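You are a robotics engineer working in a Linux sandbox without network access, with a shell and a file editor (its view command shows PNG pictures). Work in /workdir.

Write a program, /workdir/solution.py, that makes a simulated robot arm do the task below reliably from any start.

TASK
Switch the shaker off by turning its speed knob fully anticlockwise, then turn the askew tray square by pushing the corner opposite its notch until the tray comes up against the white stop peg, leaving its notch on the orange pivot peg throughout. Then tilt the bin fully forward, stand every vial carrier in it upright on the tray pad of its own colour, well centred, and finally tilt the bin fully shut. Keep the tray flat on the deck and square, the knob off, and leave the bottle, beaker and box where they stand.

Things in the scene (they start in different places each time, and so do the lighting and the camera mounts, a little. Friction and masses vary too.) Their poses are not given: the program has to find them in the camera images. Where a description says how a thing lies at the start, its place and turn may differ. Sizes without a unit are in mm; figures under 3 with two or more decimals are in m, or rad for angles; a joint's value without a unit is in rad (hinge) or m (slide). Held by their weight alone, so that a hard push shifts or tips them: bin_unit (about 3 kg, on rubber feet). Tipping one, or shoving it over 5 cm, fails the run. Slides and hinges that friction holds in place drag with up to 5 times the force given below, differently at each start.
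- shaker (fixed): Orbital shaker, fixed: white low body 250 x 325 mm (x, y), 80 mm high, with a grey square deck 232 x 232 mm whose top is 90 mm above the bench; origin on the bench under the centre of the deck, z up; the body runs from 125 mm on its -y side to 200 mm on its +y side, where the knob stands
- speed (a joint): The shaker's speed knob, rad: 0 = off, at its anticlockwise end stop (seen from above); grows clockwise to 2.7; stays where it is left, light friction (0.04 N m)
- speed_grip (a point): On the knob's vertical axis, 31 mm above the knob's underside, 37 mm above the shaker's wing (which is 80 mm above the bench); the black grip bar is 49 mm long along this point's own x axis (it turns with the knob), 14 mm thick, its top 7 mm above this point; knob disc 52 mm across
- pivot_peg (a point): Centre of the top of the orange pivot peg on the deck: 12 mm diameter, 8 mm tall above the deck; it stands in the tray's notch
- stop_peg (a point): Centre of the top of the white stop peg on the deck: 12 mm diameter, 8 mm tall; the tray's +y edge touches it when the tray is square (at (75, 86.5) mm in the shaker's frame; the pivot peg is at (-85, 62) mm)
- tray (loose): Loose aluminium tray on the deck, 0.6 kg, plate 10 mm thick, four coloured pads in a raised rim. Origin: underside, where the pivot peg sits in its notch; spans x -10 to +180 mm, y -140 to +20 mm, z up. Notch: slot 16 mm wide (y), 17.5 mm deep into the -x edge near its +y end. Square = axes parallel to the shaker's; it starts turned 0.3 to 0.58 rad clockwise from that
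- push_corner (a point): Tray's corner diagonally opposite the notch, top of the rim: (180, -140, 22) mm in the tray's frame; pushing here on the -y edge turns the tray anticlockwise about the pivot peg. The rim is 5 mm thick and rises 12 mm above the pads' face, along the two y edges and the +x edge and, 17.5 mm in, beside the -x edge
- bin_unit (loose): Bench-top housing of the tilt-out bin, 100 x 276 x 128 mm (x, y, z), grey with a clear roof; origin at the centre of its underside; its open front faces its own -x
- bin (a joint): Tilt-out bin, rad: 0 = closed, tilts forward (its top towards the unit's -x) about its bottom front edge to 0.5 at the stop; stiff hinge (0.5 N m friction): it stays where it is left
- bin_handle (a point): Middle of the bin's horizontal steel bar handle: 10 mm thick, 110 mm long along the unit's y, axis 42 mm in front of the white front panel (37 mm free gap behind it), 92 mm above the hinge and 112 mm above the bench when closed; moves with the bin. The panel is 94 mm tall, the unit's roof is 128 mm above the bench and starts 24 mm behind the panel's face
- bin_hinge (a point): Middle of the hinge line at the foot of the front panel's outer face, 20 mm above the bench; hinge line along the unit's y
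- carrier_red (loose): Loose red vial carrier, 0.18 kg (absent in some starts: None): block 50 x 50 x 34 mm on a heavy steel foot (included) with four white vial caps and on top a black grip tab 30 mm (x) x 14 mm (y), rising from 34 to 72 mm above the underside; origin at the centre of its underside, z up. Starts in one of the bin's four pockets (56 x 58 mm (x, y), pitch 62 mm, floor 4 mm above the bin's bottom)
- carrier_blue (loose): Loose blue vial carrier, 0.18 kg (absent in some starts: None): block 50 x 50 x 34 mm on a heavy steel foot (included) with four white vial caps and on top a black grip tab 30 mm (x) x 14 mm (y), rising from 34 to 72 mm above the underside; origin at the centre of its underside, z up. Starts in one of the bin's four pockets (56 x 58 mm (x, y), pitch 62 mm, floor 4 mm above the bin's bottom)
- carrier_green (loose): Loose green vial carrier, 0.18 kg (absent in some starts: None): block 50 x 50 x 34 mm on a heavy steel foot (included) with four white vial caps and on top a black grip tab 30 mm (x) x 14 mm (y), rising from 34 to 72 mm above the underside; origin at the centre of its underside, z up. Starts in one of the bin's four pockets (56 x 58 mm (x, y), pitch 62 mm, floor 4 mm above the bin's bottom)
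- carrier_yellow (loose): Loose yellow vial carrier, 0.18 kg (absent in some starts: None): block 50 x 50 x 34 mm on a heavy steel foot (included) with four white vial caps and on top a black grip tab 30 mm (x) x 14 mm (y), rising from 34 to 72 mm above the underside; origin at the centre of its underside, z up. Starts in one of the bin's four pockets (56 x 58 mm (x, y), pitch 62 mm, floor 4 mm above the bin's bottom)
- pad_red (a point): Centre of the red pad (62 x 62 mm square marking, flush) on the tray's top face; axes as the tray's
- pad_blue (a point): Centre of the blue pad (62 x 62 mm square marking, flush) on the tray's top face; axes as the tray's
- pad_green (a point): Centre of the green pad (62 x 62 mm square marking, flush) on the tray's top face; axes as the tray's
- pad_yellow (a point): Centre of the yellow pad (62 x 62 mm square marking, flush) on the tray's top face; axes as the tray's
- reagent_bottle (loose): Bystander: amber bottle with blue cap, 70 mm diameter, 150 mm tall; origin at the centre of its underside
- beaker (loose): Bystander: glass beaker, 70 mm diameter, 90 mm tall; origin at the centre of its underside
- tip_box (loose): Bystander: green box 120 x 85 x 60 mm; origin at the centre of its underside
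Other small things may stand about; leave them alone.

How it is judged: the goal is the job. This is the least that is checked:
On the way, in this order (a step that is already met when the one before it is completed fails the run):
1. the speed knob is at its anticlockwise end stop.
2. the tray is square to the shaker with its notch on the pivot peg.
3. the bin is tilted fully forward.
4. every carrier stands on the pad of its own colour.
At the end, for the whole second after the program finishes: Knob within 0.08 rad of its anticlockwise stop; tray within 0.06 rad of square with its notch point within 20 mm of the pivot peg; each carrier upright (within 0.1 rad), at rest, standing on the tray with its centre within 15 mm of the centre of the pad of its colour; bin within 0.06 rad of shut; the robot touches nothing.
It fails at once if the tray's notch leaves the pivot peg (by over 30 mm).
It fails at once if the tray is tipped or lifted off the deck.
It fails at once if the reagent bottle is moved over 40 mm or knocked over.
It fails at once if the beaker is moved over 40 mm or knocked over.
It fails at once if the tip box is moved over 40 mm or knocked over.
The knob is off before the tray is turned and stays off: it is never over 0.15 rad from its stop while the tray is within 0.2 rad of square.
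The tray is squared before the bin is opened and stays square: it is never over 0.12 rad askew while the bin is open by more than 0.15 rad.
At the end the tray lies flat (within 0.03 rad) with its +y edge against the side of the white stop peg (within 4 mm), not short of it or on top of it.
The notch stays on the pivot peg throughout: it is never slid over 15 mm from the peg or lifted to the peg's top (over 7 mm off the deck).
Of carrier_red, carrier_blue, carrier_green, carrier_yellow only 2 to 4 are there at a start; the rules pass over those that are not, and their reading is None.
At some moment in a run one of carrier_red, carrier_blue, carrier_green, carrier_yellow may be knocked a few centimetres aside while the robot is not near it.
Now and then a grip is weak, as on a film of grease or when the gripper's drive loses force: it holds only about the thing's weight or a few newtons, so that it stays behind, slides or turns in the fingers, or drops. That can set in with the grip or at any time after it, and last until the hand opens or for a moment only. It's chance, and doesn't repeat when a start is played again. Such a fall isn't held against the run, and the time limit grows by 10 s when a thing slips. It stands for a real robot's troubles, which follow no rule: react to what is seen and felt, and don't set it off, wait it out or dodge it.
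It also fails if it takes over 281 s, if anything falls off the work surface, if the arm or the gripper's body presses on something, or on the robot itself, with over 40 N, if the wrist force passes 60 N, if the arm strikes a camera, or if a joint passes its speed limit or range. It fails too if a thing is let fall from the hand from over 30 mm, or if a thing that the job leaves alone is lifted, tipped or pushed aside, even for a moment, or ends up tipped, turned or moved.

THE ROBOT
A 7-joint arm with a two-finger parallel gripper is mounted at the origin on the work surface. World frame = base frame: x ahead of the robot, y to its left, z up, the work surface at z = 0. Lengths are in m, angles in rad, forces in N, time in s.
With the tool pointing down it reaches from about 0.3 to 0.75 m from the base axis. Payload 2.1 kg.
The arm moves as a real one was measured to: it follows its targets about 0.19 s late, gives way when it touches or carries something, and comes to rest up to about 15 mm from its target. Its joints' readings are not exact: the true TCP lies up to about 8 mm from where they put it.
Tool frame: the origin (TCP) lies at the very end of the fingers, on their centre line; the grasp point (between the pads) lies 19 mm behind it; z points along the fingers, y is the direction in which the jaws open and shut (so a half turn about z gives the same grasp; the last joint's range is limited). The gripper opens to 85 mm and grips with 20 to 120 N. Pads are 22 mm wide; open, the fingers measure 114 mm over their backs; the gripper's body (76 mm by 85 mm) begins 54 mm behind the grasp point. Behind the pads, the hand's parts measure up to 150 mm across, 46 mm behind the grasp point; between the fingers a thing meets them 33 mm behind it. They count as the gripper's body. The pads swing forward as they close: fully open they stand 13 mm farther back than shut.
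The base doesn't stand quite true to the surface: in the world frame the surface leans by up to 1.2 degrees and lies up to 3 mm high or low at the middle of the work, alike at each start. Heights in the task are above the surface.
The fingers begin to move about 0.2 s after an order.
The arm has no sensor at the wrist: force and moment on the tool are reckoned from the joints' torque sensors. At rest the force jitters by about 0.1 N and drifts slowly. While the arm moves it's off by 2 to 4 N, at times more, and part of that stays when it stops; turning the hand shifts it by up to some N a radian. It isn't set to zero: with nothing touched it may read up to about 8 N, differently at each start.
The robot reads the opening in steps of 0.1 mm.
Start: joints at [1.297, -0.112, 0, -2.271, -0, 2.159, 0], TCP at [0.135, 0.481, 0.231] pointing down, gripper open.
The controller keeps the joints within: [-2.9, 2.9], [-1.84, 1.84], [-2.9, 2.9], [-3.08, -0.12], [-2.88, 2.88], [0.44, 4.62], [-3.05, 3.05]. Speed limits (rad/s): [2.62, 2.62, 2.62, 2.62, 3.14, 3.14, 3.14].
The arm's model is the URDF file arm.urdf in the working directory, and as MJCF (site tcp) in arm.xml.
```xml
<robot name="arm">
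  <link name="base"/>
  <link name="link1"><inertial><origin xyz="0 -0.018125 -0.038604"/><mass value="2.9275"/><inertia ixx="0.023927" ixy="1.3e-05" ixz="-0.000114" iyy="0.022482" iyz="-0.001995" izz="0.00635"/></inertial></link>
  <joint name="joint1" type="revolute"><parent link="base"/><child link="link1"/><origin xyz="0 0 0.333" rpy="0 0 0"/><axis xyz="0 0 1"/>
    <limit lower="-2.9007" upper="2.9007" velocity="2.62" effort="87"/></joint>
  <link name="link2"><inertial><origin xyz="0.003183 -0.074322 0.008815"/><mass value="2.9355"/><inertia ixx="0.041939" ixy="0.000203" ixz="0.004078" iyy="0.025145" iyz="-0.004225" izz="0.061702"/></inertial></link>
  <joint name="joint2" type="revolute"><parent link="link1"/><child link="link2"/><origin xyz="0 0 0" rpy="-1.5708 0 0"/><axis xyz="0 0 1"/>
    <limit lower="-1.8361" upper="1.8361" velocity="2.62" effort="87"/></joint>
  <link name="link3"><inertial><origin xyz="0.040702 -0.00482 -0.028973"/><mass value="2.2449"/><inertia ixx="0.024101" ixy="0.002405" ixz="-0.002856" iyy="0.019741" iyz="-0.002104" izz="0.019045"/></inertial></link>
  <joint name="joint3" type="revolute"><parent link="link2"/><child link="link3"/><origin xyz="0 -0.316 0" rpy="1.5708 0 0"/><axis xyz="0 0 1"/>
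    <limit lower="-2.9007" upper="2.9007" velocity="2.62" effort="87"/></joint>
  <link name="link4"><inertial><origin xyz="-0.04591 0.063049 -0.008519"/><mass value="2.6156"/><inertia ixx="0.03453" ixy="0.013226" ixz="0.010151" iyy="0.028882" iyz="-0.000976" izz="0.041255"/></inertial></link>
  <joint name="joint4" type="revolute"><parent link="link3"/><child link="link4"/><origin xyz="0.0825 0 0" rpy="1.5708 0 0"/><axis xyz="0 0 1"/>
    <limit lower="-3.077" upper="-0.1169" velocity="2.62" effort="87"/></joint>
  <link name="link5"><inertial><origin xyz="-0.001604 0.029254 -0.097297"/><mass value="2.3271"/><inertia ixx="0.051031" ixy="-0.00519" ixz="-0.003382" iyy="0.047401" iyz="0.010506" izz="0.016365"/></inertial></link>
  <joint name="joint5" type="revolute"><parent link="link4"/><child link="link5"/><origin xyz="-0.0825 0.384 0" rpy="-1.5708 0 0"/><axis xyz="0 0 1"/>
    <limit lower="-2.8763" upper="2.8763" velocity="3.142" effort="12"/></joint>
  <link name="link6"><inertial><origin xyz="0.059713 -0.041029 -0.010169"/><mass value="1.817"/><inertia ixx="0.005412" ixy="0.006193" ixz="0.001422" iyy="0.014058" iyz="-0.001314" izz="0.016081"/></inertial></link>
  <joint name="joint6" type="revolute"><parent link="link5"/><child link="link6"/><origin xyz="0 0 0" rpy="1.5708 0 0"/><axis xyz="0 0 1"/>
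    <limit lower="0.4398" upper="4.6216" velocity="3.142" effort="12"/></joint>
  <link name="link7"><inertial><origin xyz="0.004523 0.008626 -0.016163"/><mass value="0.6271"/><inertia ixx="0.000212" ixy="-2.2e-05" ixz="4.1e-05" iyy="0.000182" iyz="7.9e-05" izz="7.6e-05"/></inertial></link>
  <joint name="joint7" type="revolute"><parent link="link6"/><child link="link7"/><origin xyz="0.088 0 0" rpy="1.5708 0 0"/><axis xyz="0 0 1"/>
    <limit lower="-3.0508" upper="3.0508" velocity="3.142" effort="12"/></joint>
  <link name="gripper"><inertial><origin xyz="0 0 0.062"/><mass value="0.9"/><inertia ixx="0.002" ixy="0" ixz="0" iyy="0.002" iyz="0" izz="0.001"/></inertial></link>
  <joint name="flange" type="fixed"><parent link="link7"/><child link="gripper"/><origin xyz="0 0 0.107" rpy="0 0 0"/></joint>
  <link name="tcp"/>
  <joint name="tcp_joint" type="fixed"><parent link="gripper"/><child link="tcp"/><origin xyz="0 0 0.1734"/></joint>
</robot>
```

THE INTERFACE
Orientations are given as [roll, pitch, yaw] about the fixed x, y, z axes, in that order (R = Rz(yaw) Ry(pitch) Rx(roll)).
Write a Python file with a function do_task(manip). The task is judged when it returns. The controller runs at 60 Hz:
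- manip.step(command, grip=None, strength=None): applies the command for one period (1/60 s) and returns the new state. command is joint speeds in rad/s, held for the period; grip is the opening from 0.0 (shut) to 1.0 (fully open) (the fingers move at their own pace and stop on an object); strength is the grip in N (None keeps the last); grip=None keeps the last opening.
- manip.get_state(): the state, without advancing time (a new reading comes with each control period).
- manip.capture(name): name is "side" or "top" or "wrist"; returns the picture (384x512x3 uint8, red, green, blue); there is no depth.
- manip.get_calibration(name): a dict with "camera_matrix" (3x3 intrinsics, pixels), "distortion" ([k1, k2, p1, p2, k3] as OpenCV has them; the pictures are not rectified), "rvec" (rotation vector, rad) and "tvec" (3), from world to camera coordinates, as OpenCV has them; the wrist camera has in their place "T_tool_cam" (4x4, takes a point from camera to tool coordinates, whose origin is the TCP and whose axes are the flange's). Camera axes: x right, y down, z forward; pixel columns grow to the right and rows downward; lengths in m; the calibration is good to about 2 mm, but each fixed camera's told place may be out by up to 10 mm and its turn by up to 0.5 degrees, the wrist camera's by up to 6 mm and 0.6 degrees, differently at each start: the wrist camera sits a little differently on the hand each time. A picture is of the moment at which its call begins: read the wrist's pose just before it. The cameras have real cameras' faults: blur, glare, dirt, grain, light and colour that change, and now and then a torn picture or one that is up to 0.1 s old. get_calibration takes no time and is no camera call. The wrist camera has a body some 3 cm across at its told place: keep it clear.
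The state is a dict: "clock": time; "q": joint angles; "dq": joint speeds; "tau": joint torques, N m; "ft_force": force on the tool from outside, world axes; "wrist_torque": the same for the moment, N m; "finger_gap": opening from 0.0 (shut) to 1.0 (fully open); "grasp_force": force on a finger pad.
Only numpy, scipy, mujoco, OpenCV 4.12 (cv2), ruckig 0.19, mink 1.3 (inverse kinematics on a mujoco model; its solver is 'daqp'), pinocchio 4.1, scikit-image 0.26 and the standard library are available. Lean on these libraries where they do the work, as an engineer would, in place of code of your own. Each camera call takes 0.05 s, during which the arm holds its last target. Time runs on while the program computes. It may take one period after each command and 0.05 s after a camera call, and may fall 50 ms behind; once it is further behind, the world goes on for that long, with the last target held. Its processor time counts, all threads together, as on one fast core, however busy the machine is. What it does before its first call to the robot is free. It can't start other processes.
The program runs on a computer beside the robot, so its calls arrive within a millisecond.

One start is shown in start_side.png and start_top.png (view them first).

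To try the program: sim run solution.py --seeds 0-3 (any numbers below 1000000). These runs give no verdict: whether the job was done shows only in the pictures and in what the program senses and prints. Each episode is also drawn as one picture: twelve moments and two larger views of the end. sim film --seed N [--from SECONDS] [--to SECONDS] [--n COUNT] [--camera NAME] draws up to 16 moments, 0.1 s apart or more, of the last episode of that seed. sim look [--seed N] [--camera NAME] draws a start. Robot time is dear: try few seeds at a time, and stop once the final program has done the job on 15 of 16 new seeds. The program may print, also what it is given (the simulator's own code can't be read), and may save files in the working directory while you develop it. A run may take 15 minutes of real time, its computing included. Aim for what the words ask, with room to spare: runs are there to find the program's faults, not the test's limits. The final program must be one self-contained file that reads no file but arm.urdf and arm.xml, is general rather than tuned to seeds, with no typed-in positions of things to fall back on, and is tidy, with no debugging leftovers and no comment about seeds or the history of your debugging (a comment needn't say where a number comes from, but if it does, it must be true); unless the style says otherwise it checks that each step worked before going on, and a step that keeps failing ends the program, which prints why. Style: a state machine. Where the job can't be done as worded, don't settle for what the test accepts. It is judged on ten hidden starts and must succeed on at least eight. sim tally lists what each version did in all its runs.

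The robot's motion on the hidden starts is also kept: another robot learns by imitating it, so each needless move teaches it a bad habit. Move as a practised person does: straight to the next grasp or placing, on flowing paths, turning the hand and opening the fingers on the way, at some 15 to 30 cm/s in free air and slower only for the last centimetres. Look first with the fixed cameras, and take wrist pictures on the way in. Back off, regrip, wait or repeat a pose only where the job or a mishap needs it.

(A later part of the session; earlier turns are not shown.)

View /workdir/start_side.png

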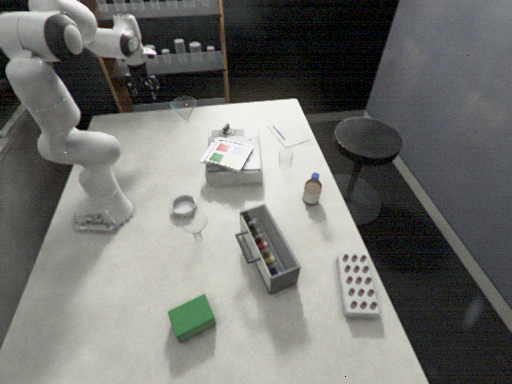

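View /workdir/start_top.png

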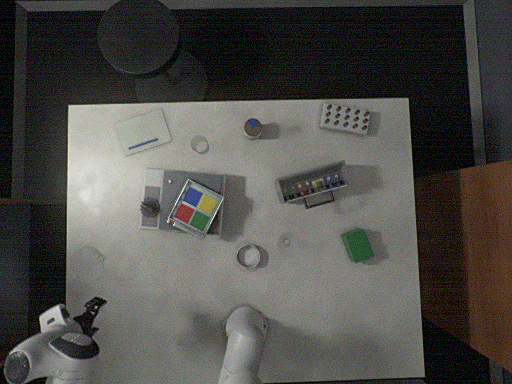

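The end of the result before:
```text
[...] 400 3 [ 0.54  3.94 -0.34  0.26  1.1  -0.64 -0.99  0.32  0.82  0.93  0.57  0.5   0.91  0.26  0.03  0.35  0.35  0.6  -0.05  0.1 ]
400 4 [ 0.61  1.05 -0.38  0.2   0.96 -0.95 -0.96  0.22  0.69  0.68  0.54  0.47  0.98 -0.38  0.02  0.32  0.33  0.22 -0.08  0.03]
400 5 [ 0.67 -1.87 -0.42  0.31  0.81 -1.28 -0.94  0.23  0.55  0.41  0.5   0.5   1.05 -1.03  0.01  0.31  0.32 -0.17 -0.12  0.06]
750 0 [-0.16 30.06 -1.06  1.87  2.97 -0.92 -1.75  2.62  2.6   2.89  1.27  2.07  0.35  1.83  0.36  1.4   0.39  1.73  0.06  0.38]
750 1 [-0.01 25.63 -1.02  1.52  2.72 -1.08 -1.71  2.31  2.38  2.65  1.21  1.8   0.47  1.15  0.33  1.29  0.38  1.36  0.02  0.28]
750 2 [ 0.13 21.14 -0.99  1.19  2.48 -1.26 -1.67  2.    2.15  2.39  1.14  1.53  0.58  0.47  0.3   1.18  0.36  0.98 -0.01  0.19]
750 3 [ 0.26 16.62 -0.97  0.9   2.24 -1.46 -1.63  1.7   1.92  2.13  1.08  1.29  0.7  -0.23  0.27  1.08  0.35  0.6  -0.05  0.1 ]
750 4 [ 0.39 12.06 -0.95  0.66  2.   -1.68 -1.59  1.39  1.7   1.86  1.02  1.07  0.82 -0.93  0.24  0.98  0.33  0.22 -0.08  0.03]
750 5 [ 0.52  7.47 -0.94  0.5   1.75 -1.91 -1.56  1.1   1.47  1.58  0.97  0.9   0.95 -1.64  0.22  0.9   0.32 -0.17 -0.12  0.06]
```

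```bash
cd /workdir; cat >> dev/ident.py <<'E'
from scipy.optimize import least_squares
from scipy.signal import lfilter
def res(p,show=False):
    Kx=np.diag([p[0]]*3+[p[1]]*3);Kxd=np.diag([p[2]]*3+[p[3]]*3)
    qd=np.stack([np.interp(T-p[4]/60,T,c) for c in qt.T],1); a=np.clip(p[5],0,.9); qd=lfilter([1-a],[1,-a],qd-qd[0],axis=0)+qd[0]
    K=Kq+Js.transpose(0,2,1)@Kx@Js; B=Kd+Js.transpose(0,2,1)@Kxd@Js
    tau=(K@(qd-q)[...,None]-B@dq[...,None])[...,0]-I; r=[]
    for j in range(7):
        k=abs(dq[:,j])>.01
        if k.sum()<10: continue
        A=np.c_[np.sign(dq[k,j]),dq[k,j],np.ones(k.sum())]; c=np.linalg.lstsq(A,tau[k,j],rcond=None)[0]; r.append(A@c-tau[k,j])
        if show: print(j,k.sum(),c,r[-1].std())
    return np.concatenate(r)
p=least_squares(res,[400,15,37,2,3.3,.4],x_scale=[100,5,10,1,1,.1],diff_step=1e-3).x; print(p); res(p,True)
E
python dev/ident.py | tail -9
```

```text
750 4 [ 0.39 12.06 -0.95  0.66  2.   -1.68 -1.59  1.39  1.7   1.86  1.02  1.07  0.82 -0.93  0.24  0.98  0.33  0.22 -0.08  0.03]
750 5 [ 0.52  7.47 -0.94  0.5   1.75 -1.91 -1.56  1.1   1.47  1.58  0.97  0.9   0.95 -1.64  0.22  0.9   0.32 -0.17 -0.12  0.06]
[230.794   8.236  18.52    1.137  -0.818   0.835]
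0 505 [ 0.413  0.714 -0.407] 0.20323560423328932
1 688 [ 0.717 -1.011 -0.675] 0.18487222111291582
3 717 [0.586 0.061 0.357] 0.31148361586130996
4 146 [ 0.92  -0.029  0.159] 0.22912466783174845
5 633 [ 0.809 -0.073 -0.061] 0.14388671975758788
6 678 [ 0.251  0.118 -0.066] 0.10008849603411599
```

```bash
cd /workdir; cat >> dev/ident.py <<'E'
for a in (0,.4,.6,.7):
  r=least_squares(lambda p:res([*p,a]),[400,15,37,2,4.3-a/(1-a)],x_scale=[100,5,10,1,1],diff_step=1e-3); print(a,r.x,r.cost); res([*r.x,a],True)
E
python dev/ident.py | tail -28
```

```text
0 [227.22    9.091  23.146   1.51    2.707] 73.54103214854156
0 505 [ 0.449  1.813 -0.403] 0.22573279146092778
1 688 [ 0.749 -0.339 -0.676] 0.1769455943167974
3 717 [0.595 0.703 0.356] 0.3201784982158742
4 146 [1.008 0.81  0.213] 0.2152850831229739
5 633 [ 0.824  0.564 -0.059] 0.14585266512424497
6 678 [ 0.256  0.363 -0.073] 0.09464447833523588
0.4 [227.819   9.129  22.986   1.506   2.106] 73.32630271494662
0 505 [ 0.448  1.769 -0.404] 0.2252627426843374
1 688 [ 0.748 -0.368 -0.677] 0.17767566094533319
3 717 [0.594 0.677 0.356] 0.3197950946679807
4 146 [1.006 0.768 0.211] 0.2117527284203111
5 633 [ 0.825  0.533 -0.059] 0.1457863188497116
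6 678 [ 0.257  0.351 -0.073] 0.09392398489439421
0.6 [228.19    9.     22.656   1.467   1.39 ] 72.79815587008906
0 505 [ 0.444  1.67  -0.407] 0.22163759341343314
1 688 [ 0.746 -0.429 -0.677] 0.17771221627047387
3 717 [0.595 0.624 0.357] 0.31897730108331573
4 146 [1.003 0.683 0.208] 0.21253084080122814
5 633 [ 0.824  0.479 -0.059] 0.14545817002386463
6 678 [ 0.257  0.329 -0.073] 0.09501495947035925
0.7 [228.726   8.843  22.137   1.414   0.736] 72.19786945805093
0 505 [ 0.439  1.528 -0.411] 0.2172766139337102
1 688 [ 0.743 -0.516 -0.678] 0.17806460957712905
3 717 [0.595 0.547 0.357] 0.31781740935235697
4 146 [0.996 0.566 0.204] 0.21449377384857213
5 633 [ 0.822  0.4   -0.059] 0.14504079951434176
6 678 [ 0.256  0.298 -0.072] 0.09627746666455546
```

```bash
cd /workdir; cat > dev/viz.py <<'E'
import numpy as np, cv2, pickle
def proj(P,Tcam,cal):
    Ti=np.linalg.inv(Tcam); return cv2.projectPoints(np.array(P,float).reshape(-1,3),cv2.Rodrigues(Ti[:3,:3])[0],Ti[:3,3],cal['camera_matrix'],cal['distortion'])[0][:,0]
def zoom(img,box,k,gamma=1):
    u0,v0,u1,v1=box; c=img[v0:v1,u0:u1,::-1].astype(np.float32); c=(255*(c/np.percentile(c,99.5)).clip(0,1)**gamma).astype(np.uint8)
    return cv2.resize(c,None,fx=k,fy=k,interpolation=cv2.INTER_CUBIC), lambda uv:np.round((np.array(uv)-[u0,v0]+.5)*k-.5).astype(int)
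def boxedges(lo,hi):
    import itertools
    V=list(itertools.product(*zip(lo,hi))); return [(a,b) for a,b in itertools.combinations(V,2) if sum(x!=y for x,y in zip(a,b))==1]
E
python - <<'E'
import sys; sys.path.insert(0,'/workdir/dev'); from viz import *
o=[]
for s in (0,8,16):
    d=pickle.load(open(f'/workdir/data/start_{s}.pkl','rb')); cal=d['wrist_cal']
    z,f=zoom(np.mean(d['wrist'],0),(140,240,500,370),4,.6)
    for sg in (1,-1):
        for a,b in boxedges((-.011,sg*.0425,-.0505),(.011,sg*.049,-.013)):
            p=f(proj([a,b],cal['T_tool_cam'],cal)); cv2.line(z,p[0],p[1],(0,0,255),1)
    o.append(z)
cv2.imwrite('/tmp/a.png',np.vstack(o))
E
```

View /tmp/a.png

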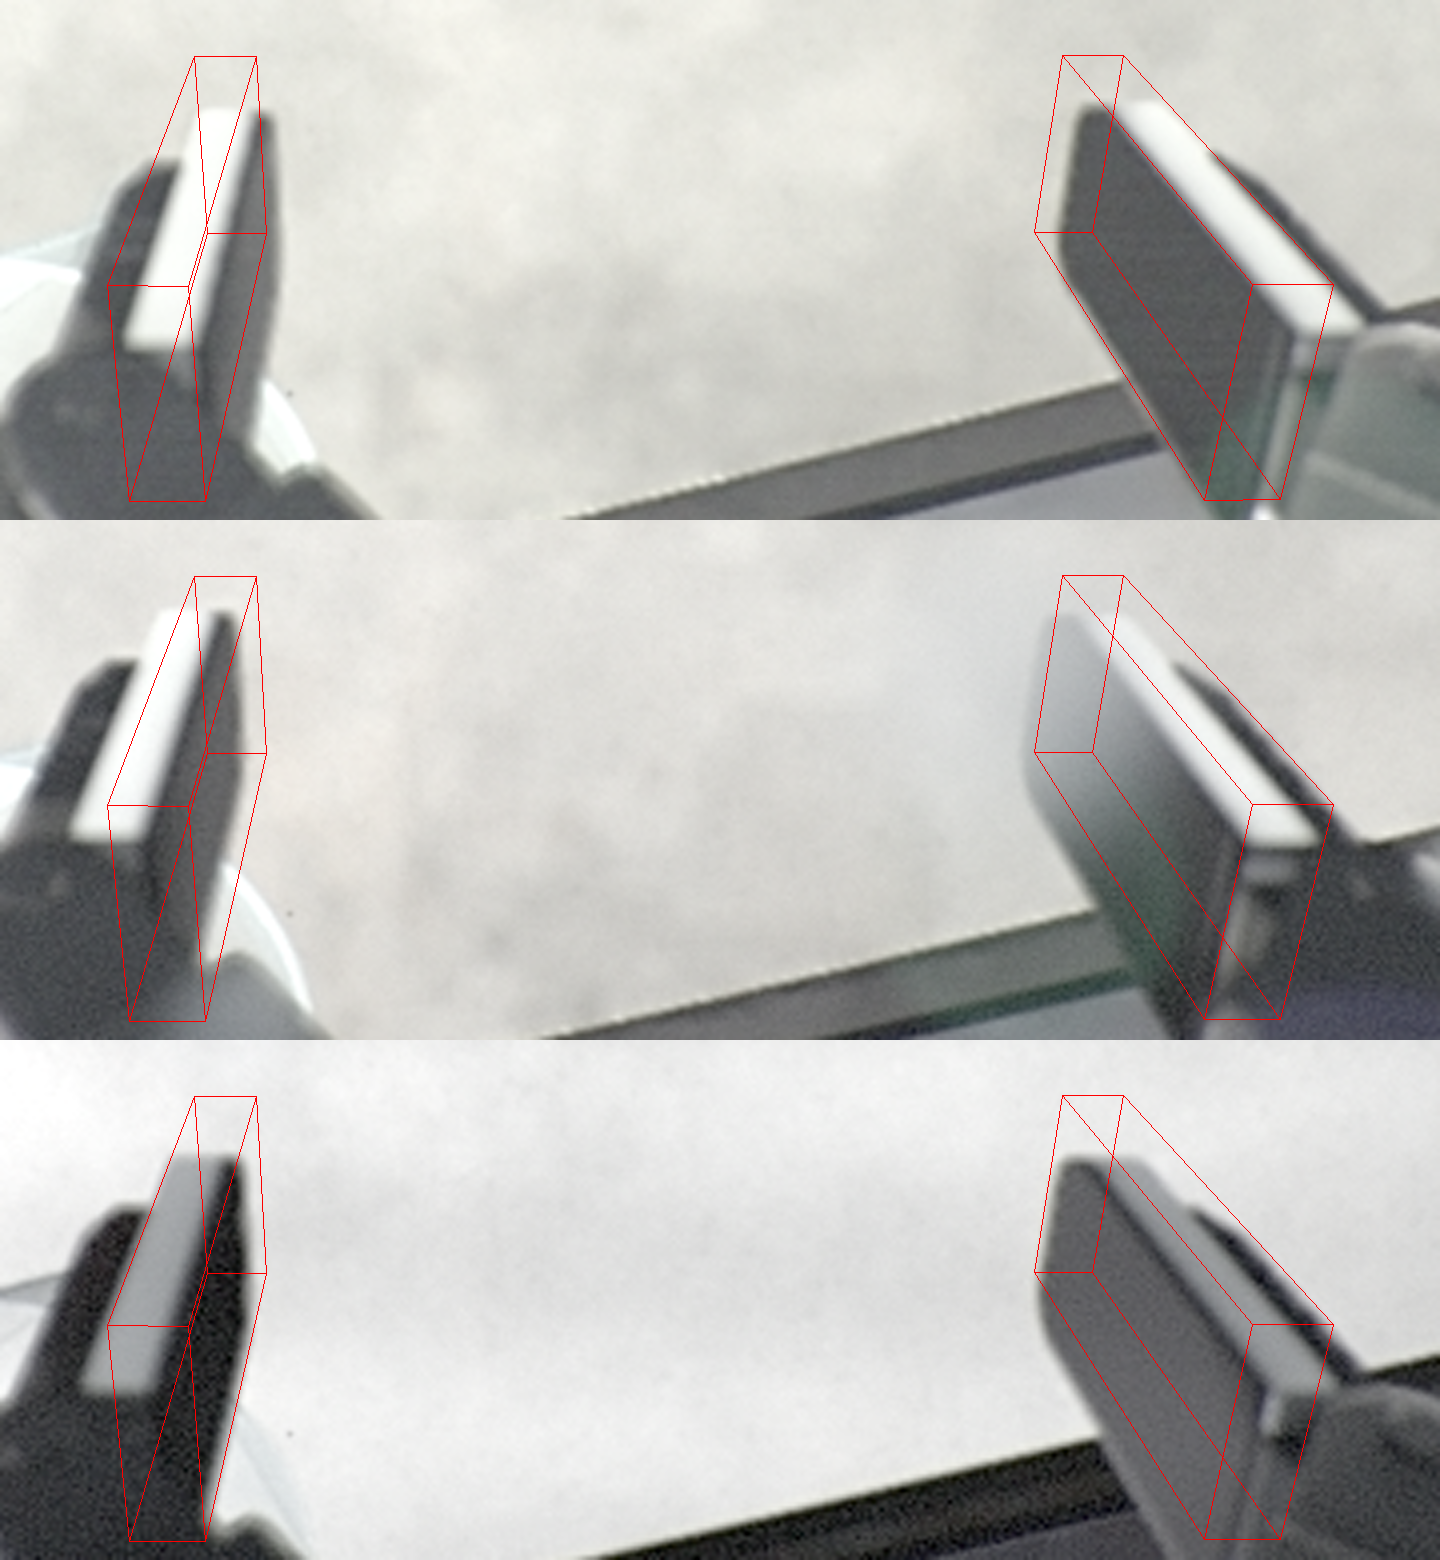

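```bash
cd /workdir; cat > dev/vis.py <<'E'
import numpy as np, cv2
from scipy.optimize import least_squares
from scipy.spatial.transform import Rotation

def frame(xyz=(0, 0, 0), yaw=0.0, pitch=0.0, roll=0.0):
    """4x4 transform with R = Rz(yaw) Ry(pitch) Rx(roll)."""
    T = np.eye(4)
    T[:3, :3] = Rotation.from_euler("ZYX", [yaw, pitch, roll]).as_matrix()
    T[:3, 3] = xyz
    return T

def apply(T, points):
    return np.asarray(points) @ T[:3, :3].T + T[:3, 3]

class Lens:
    def __init__(self, cal):
        self.K = np.array(cal["camera_matrix"])
        self.maps = cv2.initUndistortRectifyMap(self.K, np.array(cal["distortion"]), None, self.K, (512, 384), cv2.CV_32FC1)

class Picture:
    def __init__(self, raw, lens, pose, hidden=None):
        rgb = cv2.remap(raw.astype(np.float32), *lens.maps, cv2.INTER_LINEAR, borderMode=cv2.BORDER_REPLICATE)
        sample = rgb[4::8, 4::8].reshape(-1, 3)
        level = sample.mean(1)
        bright = sample[level >= np.median(level)]
        self.rgb = cv2.GaussianBlur(rgb, (0, 0), 0.7) / np.median(bright, axis=0).clip(1).astype(np.float32)
        self.K, self.pose, self.hidden = lens.K, pose, hidden
        self.view = np.linalg.inv(pose)
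    def project(self, points):
        p = apply(self.view, points) @ self.K.T
        return p[..., :2] / p[..., 2:]
    def sample(self, uv):
        return cv2.remap(self.rgb, uv.astype(np.float32), None, cv2.INTER_LINEAR, borderMode=cv2.BORDER_REPLICATE)
    def sees(self, uv):
        ok = (uv > 5).all(-1) & (uv < (506, 378)).all(-1)
        return ok if self.hidden is None else ok & ~self.hidden(uv)

DARK, LIGHT = np.full(3, -1 / 3), np.full(3, 1 / 3)
TINT = {"red": np.array([1, -.5, -.5]), "green": np.array([-.6, 1, -.4]), "blue": np.array([-.6, -.4, 1]), "yellow": np.array([.5, .5, -1])}

# an outline is an array of rows: point(3), tangent(3), look(3), radius
def line(a, b, look, n=8, radius=0.0):
    a, b = np.array(a) / 1000, np.array(b) / 1000
    points = a + (b - a) * ((np.arange(n) + .5) / n)[:, None]
    return np.c_[points, np.tile([*(b - a) / np.linalg.norm(b - a), *look, radius / 1000], (n, 1))]
def rectangle(x0, x1, y0, y1, z, look, n=6):
    c = [(x0, y0, z), (x1, y0, z), (x1, y1, z), (x0, y1, z)]
    return np.vstack([line(c[i - 1], c[i], look, n) for i in range(4)])
def circle(x, y, z, r, look, n=10):
    a = np.arange(n) * 2 * np.pi / n
    return np.c_[np.c_[x + r * np.cos(a), y + r * np.sin(a), np.full(n, z)] / 1000, -np.sin(a), np.cos(a), np.zeros(n), np.tile([*look, 0], (n, 1))]
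def rod(a, b, r, look, n=8):
    return np.vstack([line(a, b, look, n, r), line(b, a, look, n, r)])
def moved(T, outline):
    return np.c_[apply(T, outline[:, :3]), outline[:, 3:6] @ T[:3, :3].T, outline[:, 6:]]

def trace(pic, outline):
    uv = pic.project(outline[:, :3])
    t = pic.project(outline[:, :3] + 1e-4 * outline[:, 3:6]) - uv
    n = t[:, ::-1] * (-1, 1) / np.linalg.norm(t, axis=1, keepdims=True)
    depth = apply(pic.view, outline[:, :3])[:, 2]
    return uv + n * (outline[:, 9] * pic.K[0, 0] / depth)[:, None], n

def contrast(pic, uv, n, look, step=1.0):
    inner, outer = pic.sample(uv - step * n), pic.sample(uv + step * n)
    return np.einsum("...c,...c->...", inner - outer, look), (inner + outer) @ np.full(3, 1 / 6, np.float32)

def find_edges(pic, outline, reach):
    uv, n = trace(pic, outline)
    k = np.arange(-reach - 1, reach + 2)
    c, level = contrast(pic, uv + k[:, None, None] * n, n, outline[:, 6:9])
    c = c / (level.mean(0) + 0.1)
    peak = (c[1:-1] >= c[:-2]) & (c[1:-1] > c[2:])
    i = 1 + (np.sqrt(c[1:-1].clip(0)) * peak * np.exp(-.5 * (k[1:-1, None] / reach) ** 2)).argmax(0)
    j = np.arange(len(uv))
    a, b, d = c[i - 1, j], c[i, j], c[i + 1, j]
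    offset = k[i] + np.clip(.5 * (d - a) / np.maximum(2 * b - a - d, 1e-6), -.5, .5)
    seen = pic.sees(uv)
    return uv + offset[:, None] * n, n, np.clip((b - .03) / .12, 0, 1) * peak[i - 1, j] * seen, seen

def best_shift(pic, outline, reach, step=2):
    uv, n = trace(pic, outline)
    seen = pic.sees(uv)
    k = np.arange(-reach, reach + 1, step)
    shifts = np.stack(np.meshgrid(k, k), -1).reshape(-1, 2)
    c, level = contrast(pic, uv[seen] + shifts[:, None], n[seen], outline[seen, 6:9], 2.0)
    return shifts[np.tanh(c / (level + .1) / .3).mean(1).argmax()]

def fit(pic, model, guess, spread, search=0, reaches=(6, 3, 2)):
    guess, spread = np.array(guess, float), np.array(spread, float)
    z = np.zeros(len(guess))
    def solve(z, target, n, weight):
        uv = trace(pic, model(guess + z * spread))[0]
        J = np.stack([((trace(pic, model(guess + (z + 1e-3 * e) * spread))[0] - uv) * n).sum(1) / 1e-3 for e in np.eye(len(z))], 1)
        r0 = ((target - uv) * n).sum(1) + J @ z
        for _ in range(6):
            w = weight / (1 + ((r0 - J @ z) / scale) ** 2)
            z = np.linalg.solve(J.T @ (w[:, None] * J) + 2 * np.eye(len(z)), J.T @ (w * r0))
        return z, r0 - J @ z
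    if search:
        outline = model(guess); uv, n = trace(pic, outline); scale = 100.
        z, _ = solve(z, uv + best_shift(pic, outline, search), n, pic.sees(uv) * 1.)
    for reach in reaches:
        scale = reach / 3
        target, n, weight, seen = find_edges(pic, model(guess + z * spread), reach)
        z, miss = solve(z, target, n, weight)
    return guess + z * spread, (weight * (abs(miss) < 1.2)).sum() / max(seen.sum(), 1)
E
cat > dev/show.py <<'E'
from vis import *
def show(pic,outline=None,box=(0,0,512,384),k=2,gamma=.7,text=''):
    u0,v0,u1,v1=[int(b) for b in box]; c=cv2.getRectSubPix(np.ascontiguousarray((np.clip(pic.rgb/1.25,0,1)**gamma*255).astype(np.uint8)[...,::-1]),(u1-u0,v1-v0),((u0+u1-1)/2,(v0+v1-1)/2))
    c=cv2.resize(c,None,fx=k,fy=k,interpolation=cv2.INTER_CUBIC)
    if outline is not None:
        uv,n=trace(pic,outline); t,_,w,seen=find_edges(pic,outline,2)
        for p,m,ww,s in zip(uv,n,w,seen):
            p=(p-[u0,v0]+.5)*k-.5; d=m[::-1]*[1,-1]*3
            cv2.line(c,((p-d)*16).astype(int),((p+d)*16).astype(int),(0,255,0) if ww>.5 else (255,0,255) if s else (255,200,0),1,cv2.LINE_AA,4)
    cv2.putText(c,text,(3,14),0,.5,(0,0,255),1)
    return c
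def grid(o,n,f='/tmp/a.png'):
    o=list(o)+[np.zeros_like(o[0])]*(-len(o)%n); cv2.imwrite(f,np.vstack([np.hstack(o[i:i+n]) for i in range(0,len(o),n)]))
E
cat > dev/fing.py <<'E'
from show import *; import pickle,time
np.set_printoptions(precision=2,suppress=True)
FING=np.vstack([
 line((9,42.5,-13),(-9,42.5,-13),DARK,8), line((11,42.5,-30),(11,42.5,-15),DARK,6), line((-11,43,-13),(-11,48,-13),DARK,6),line((-11,49,-14),(-11,49,-20),DARK,3),
 line((-9,-42.5,-13),(9,-42.5,-13),DARK,8), line((11,-42.5,-15),(11,-42.5,-35),DARK,10), line((-11,-48,-13),(-11,-43,-13),DARK,6),line((-11,-49,-20),(-11,-49,-14),DARK,3),
 line((-11,43.5,-16),(-11,43.5,-48),LIGHT,10),line((-11,49,-48),(-11,49,-25),LIGHT,8),line((-11,43.5,-50.5),(-11,48,-50.5),LIGHT,4)[::-1]*[1,1,1,-1,-1,-1,1,1,1,1],
 line((-11,-43.5,-48),(-11,-43.5,-16),LIGHT,10),line((-11,-49,-25),(-11,-49,-48),LIGHT,8),line((-11,-43.5,-50.5),(-11,-48,-50.5),LIGHT,4)])
FING[:,3:6]*=-1
if __name__=='__main__':
  o=[];R=[]
  for s in range(24):
    d=pickle.load(open(f'data/start_{s}.pkl','rb')); cal=d['wrist_cal']; t=time.time()
    pic=Picture(np.mean(d['wrist'],0),Lens(cal),np.array(cal['T_tool_cam']))
    mod=lambda p:moved(frame(p),FING); p,q=fit(pic,mod,[0,0,0],[.006]*3,search=22); print(s,p*1000,round(q,2),round(time.time()-t,3)); R.append(p)
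    o.append(show(pic,mod(p),(140,240,500,350),2.5))
  print(np.mean(R,0)*1000,np.std(R,0)*1000); grid(o[:12],2)
E
python dev/fing.py
```

View /tmp/a.png

```text
0 [-3.51  3.77  0.43] 0.2 0.021
1 [-6.9  -8.05  3.28] 0.13 0.013
2 [-2.61  5.35 -0.06] 0.17 0.011
3 [ 8.92 -9.51  1.36] 0.27 0.01
4 [ 5.95 -7.37  0.52] 0.2 0.011
5 [1.1  1.17 0.53] 0.25 0.012
6 [ 4.97 -7.11 -1.85] 0.29 0.014
7 [ 6.91 -5.08 -0.4 ] 0.24 0.011
8 [ 7.07 -2.98 -0.46] 0.24 0.012
9 [ 7.5   0.6  -0.09] 0.14 0.014
10 [ 6.39 -7.83 -0.83] 0.17 0.017
11 [-2.29  4.4   0.24] 0.16 0.013
12 [ 7.58 -9.05 -1.56] 0.25 0.013
13 [ 5.58 -0.67 -0.38] 0.32 0.011
14 [ 8.24  0.81 -1.87] 0.32 0.013
15 [ 9.78 -4.4   0.  ] 0.22 0.013
16 [ 8.57  3.61 -0.61] 0.32 0.01
17 [ 6.4  -8.48  1.74] 0.27 0.011
18 [2.59 7.09 0.92] 0.16 0.012
19 [-7.65 -8.54  1.51] 0.12 0.014
20 [ 6.16 -6.94 -0.71] 0.26 0.016
21 [ 7.88  4.59 -1.64] 0.16 0.014
22 [ 9.76 -8.03 -0.7 ] 0.28 0.011
23 [ 8.29 -7.18 -2.52] 0.26 0.014
[ 4.45 -2.91 -0.13] [5.12 5.45 1.29]
```

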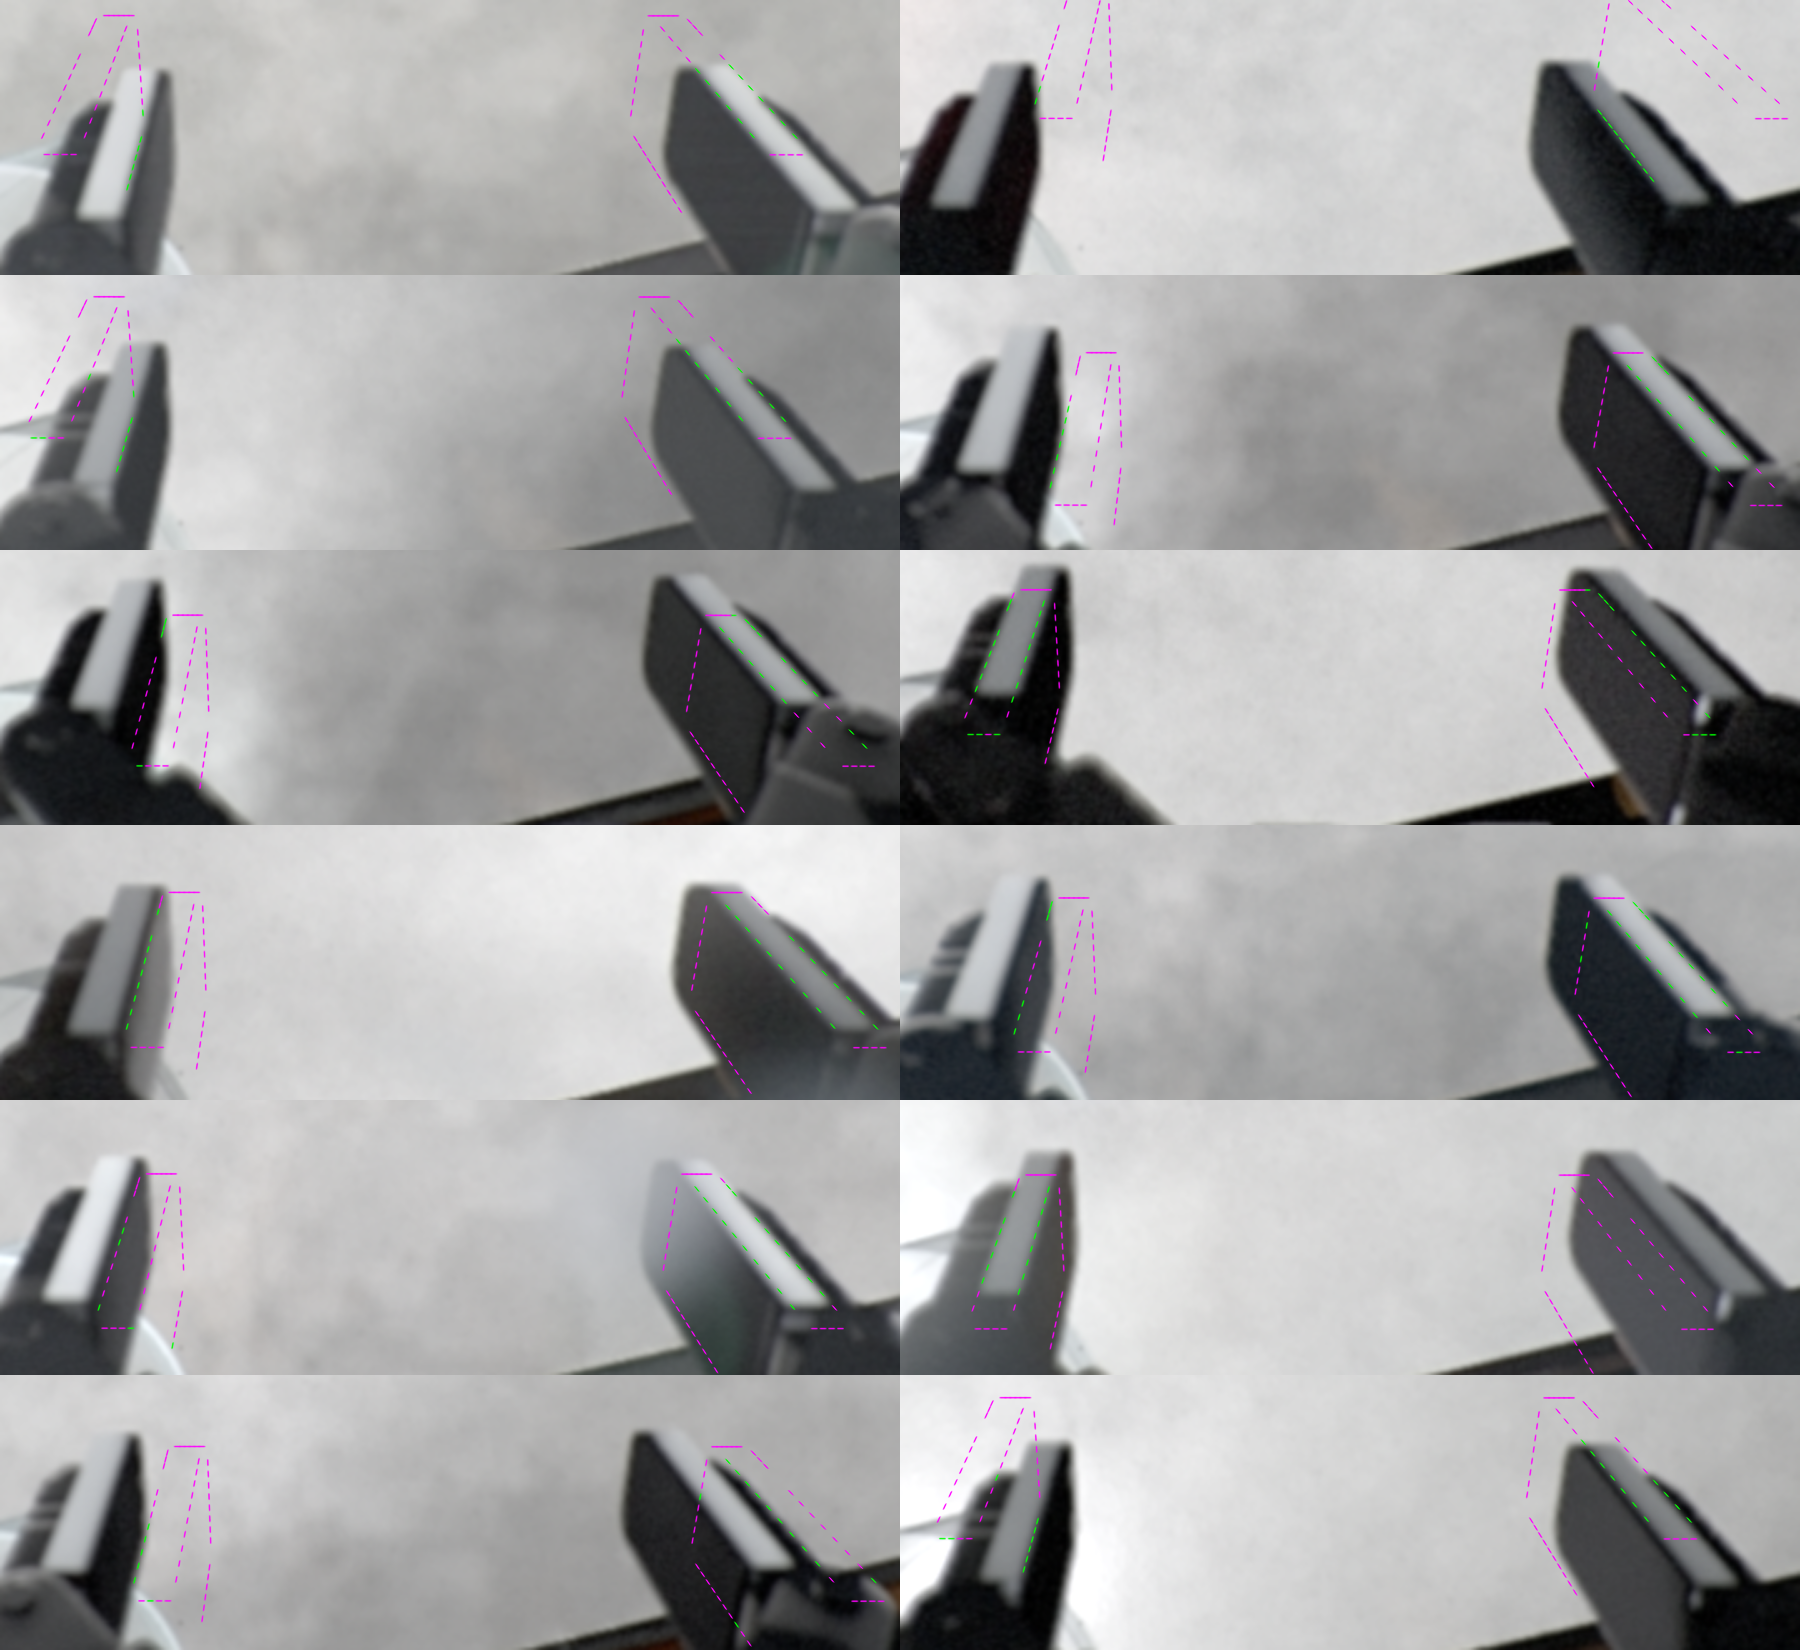

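```bash
cd /workdir; python - <<'E'
s=open('dev/fing.py').read()
a=s.index('FING=');b=s.index('if __name__')
s=s[:a]+'''def mirrored(o): return np.vstack([o,o*[1,-1,1,-1,1,-1,1,1,1,1]])
PARTS=[line((8,42.5,-13),(-8,42.5,-13),DARK,8), line((11,42.5,-32),(11,42.5,-16),DARK,8), line((-11,43,-13),(-11,48,-13),DARK,6),
 line((-11,44,-48),(-11,44,-16),LIGHT,10),line((-11,50,-25),(-11,50,-48),LIGHT,8),line((-11,49,-50.5),(-11,45,-50.5),LIGHT,4)]
FING=mirrored(np.vstack(PARTS))
'''+s[b:].replace("R.append(p)","R.append(p); t,n,w,_=find_edges(pic,mod(p),3); E.append(np.where(w>.5,((t-trace(pic,mod(p))[0])*n).sum(1),np.nan))").replace("R=[]","R=[];E=[]")+"  print(np.nanmedian(E,0).reshape(2,-1))\n"
open('dev/fing.py','w').write(s)
E
python dev/fing.py 2>/dev/null
```

View /tmp/a.png

```text
0 [ 3.44 -2.02 -1.31] 0.74 0.018
1 [ 2.66  4.05 -1.12] 0.7 0.012
2 [ 5.28 -0.67  0.04] 0.82 0.01
3 [ 0.09 -0.26 -2.35] 0.82 0.011
4 [-0.6  -0.16  3.67] 0.73 0.011
5 [-3.27 -1.37  2.43] 0.83 0.011
6 [ 0.27 -1.92 -4.11] 0.74 0.013
7 [ 0.39  1.57 -1.56] 0.84 0.011
8 [ 2.23  2.2  -1.35] 0.73 0.01
9 [ 0.49 -2.35 -1.92] 0.75 0.01
10 [4.14 3.67 2.69] 0.85 0.012
11 [ 5.26 -1.54  0.9 ] 0.8 0.011
12 [-1.37  0.5  -3.61] 0.67 0.009
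13 [ 0.62 -2.9  -3.21] 0.76 0.01
14 [ 3.16 -1.35 -1.28] 0.73 0.011
15 [-0.69  5.44 -3.82] 0.76 0.01
16 [ 3.4   1.11 -3.7 ] 0.77 0.01
17 [-2.76  1.02 -3.92] 0.74 0.01
18 [ 4.14 -0.78 -4.28] 0.72 0.012
19 [ 2.5   3.22 -0.4 ] 0.83 0.01
20 [ 0.06 -0.29 -2.16] 0.78 0.01
21 [-1.57 -0.14 -1.72] 0.76 0.009
22 [ 2.73 -0.83  1.52] 0.78 0.009
23 [ 1.59 -0.51 -5.23] 0.82 0.01
[ 1.34  0.24 -1.49] [2.35 2.12 2.34]
[[-0.18 -0.01  0.03  0.12 -0.06  0.01  0.13  0.06 -0.17 -0.02 -0.11 -0.13
  -0.21 -0.21 -0.25 -0.31 -2.93 -2.86 -2.71 -2.6  -2.62 -2.55 -0.19 -0.3
  -0.26 -0.27 -0.21 -0.22 -0.3  -0.23 -0.25 -0.26 -1.29 -0.89 -0.86 -1.
  -0.97 -1.03 -0.94 -0.91  0.18  0.17  0.14  0.22]
 [ 0.07  0.29  0.29  0.33  0.28  0.33  0.32  0.29 -0.42 -0.16 -0.21 -0.25
  -0.26 -0.28 -0.24 -0.29 -3.19 -3.17 -3.19 -3.32 -3.32 -3.3  -0.65 -0.62
  -0.64 -0.53 -0.66 -0.56 -0.65 -0.57 -0.65 -1.33 -1.48 -0.89 -0.65 -0.67
  -0.62 -0.61 -0.7  -0.84  0.29  0.07  0.01 -0.08]]
```

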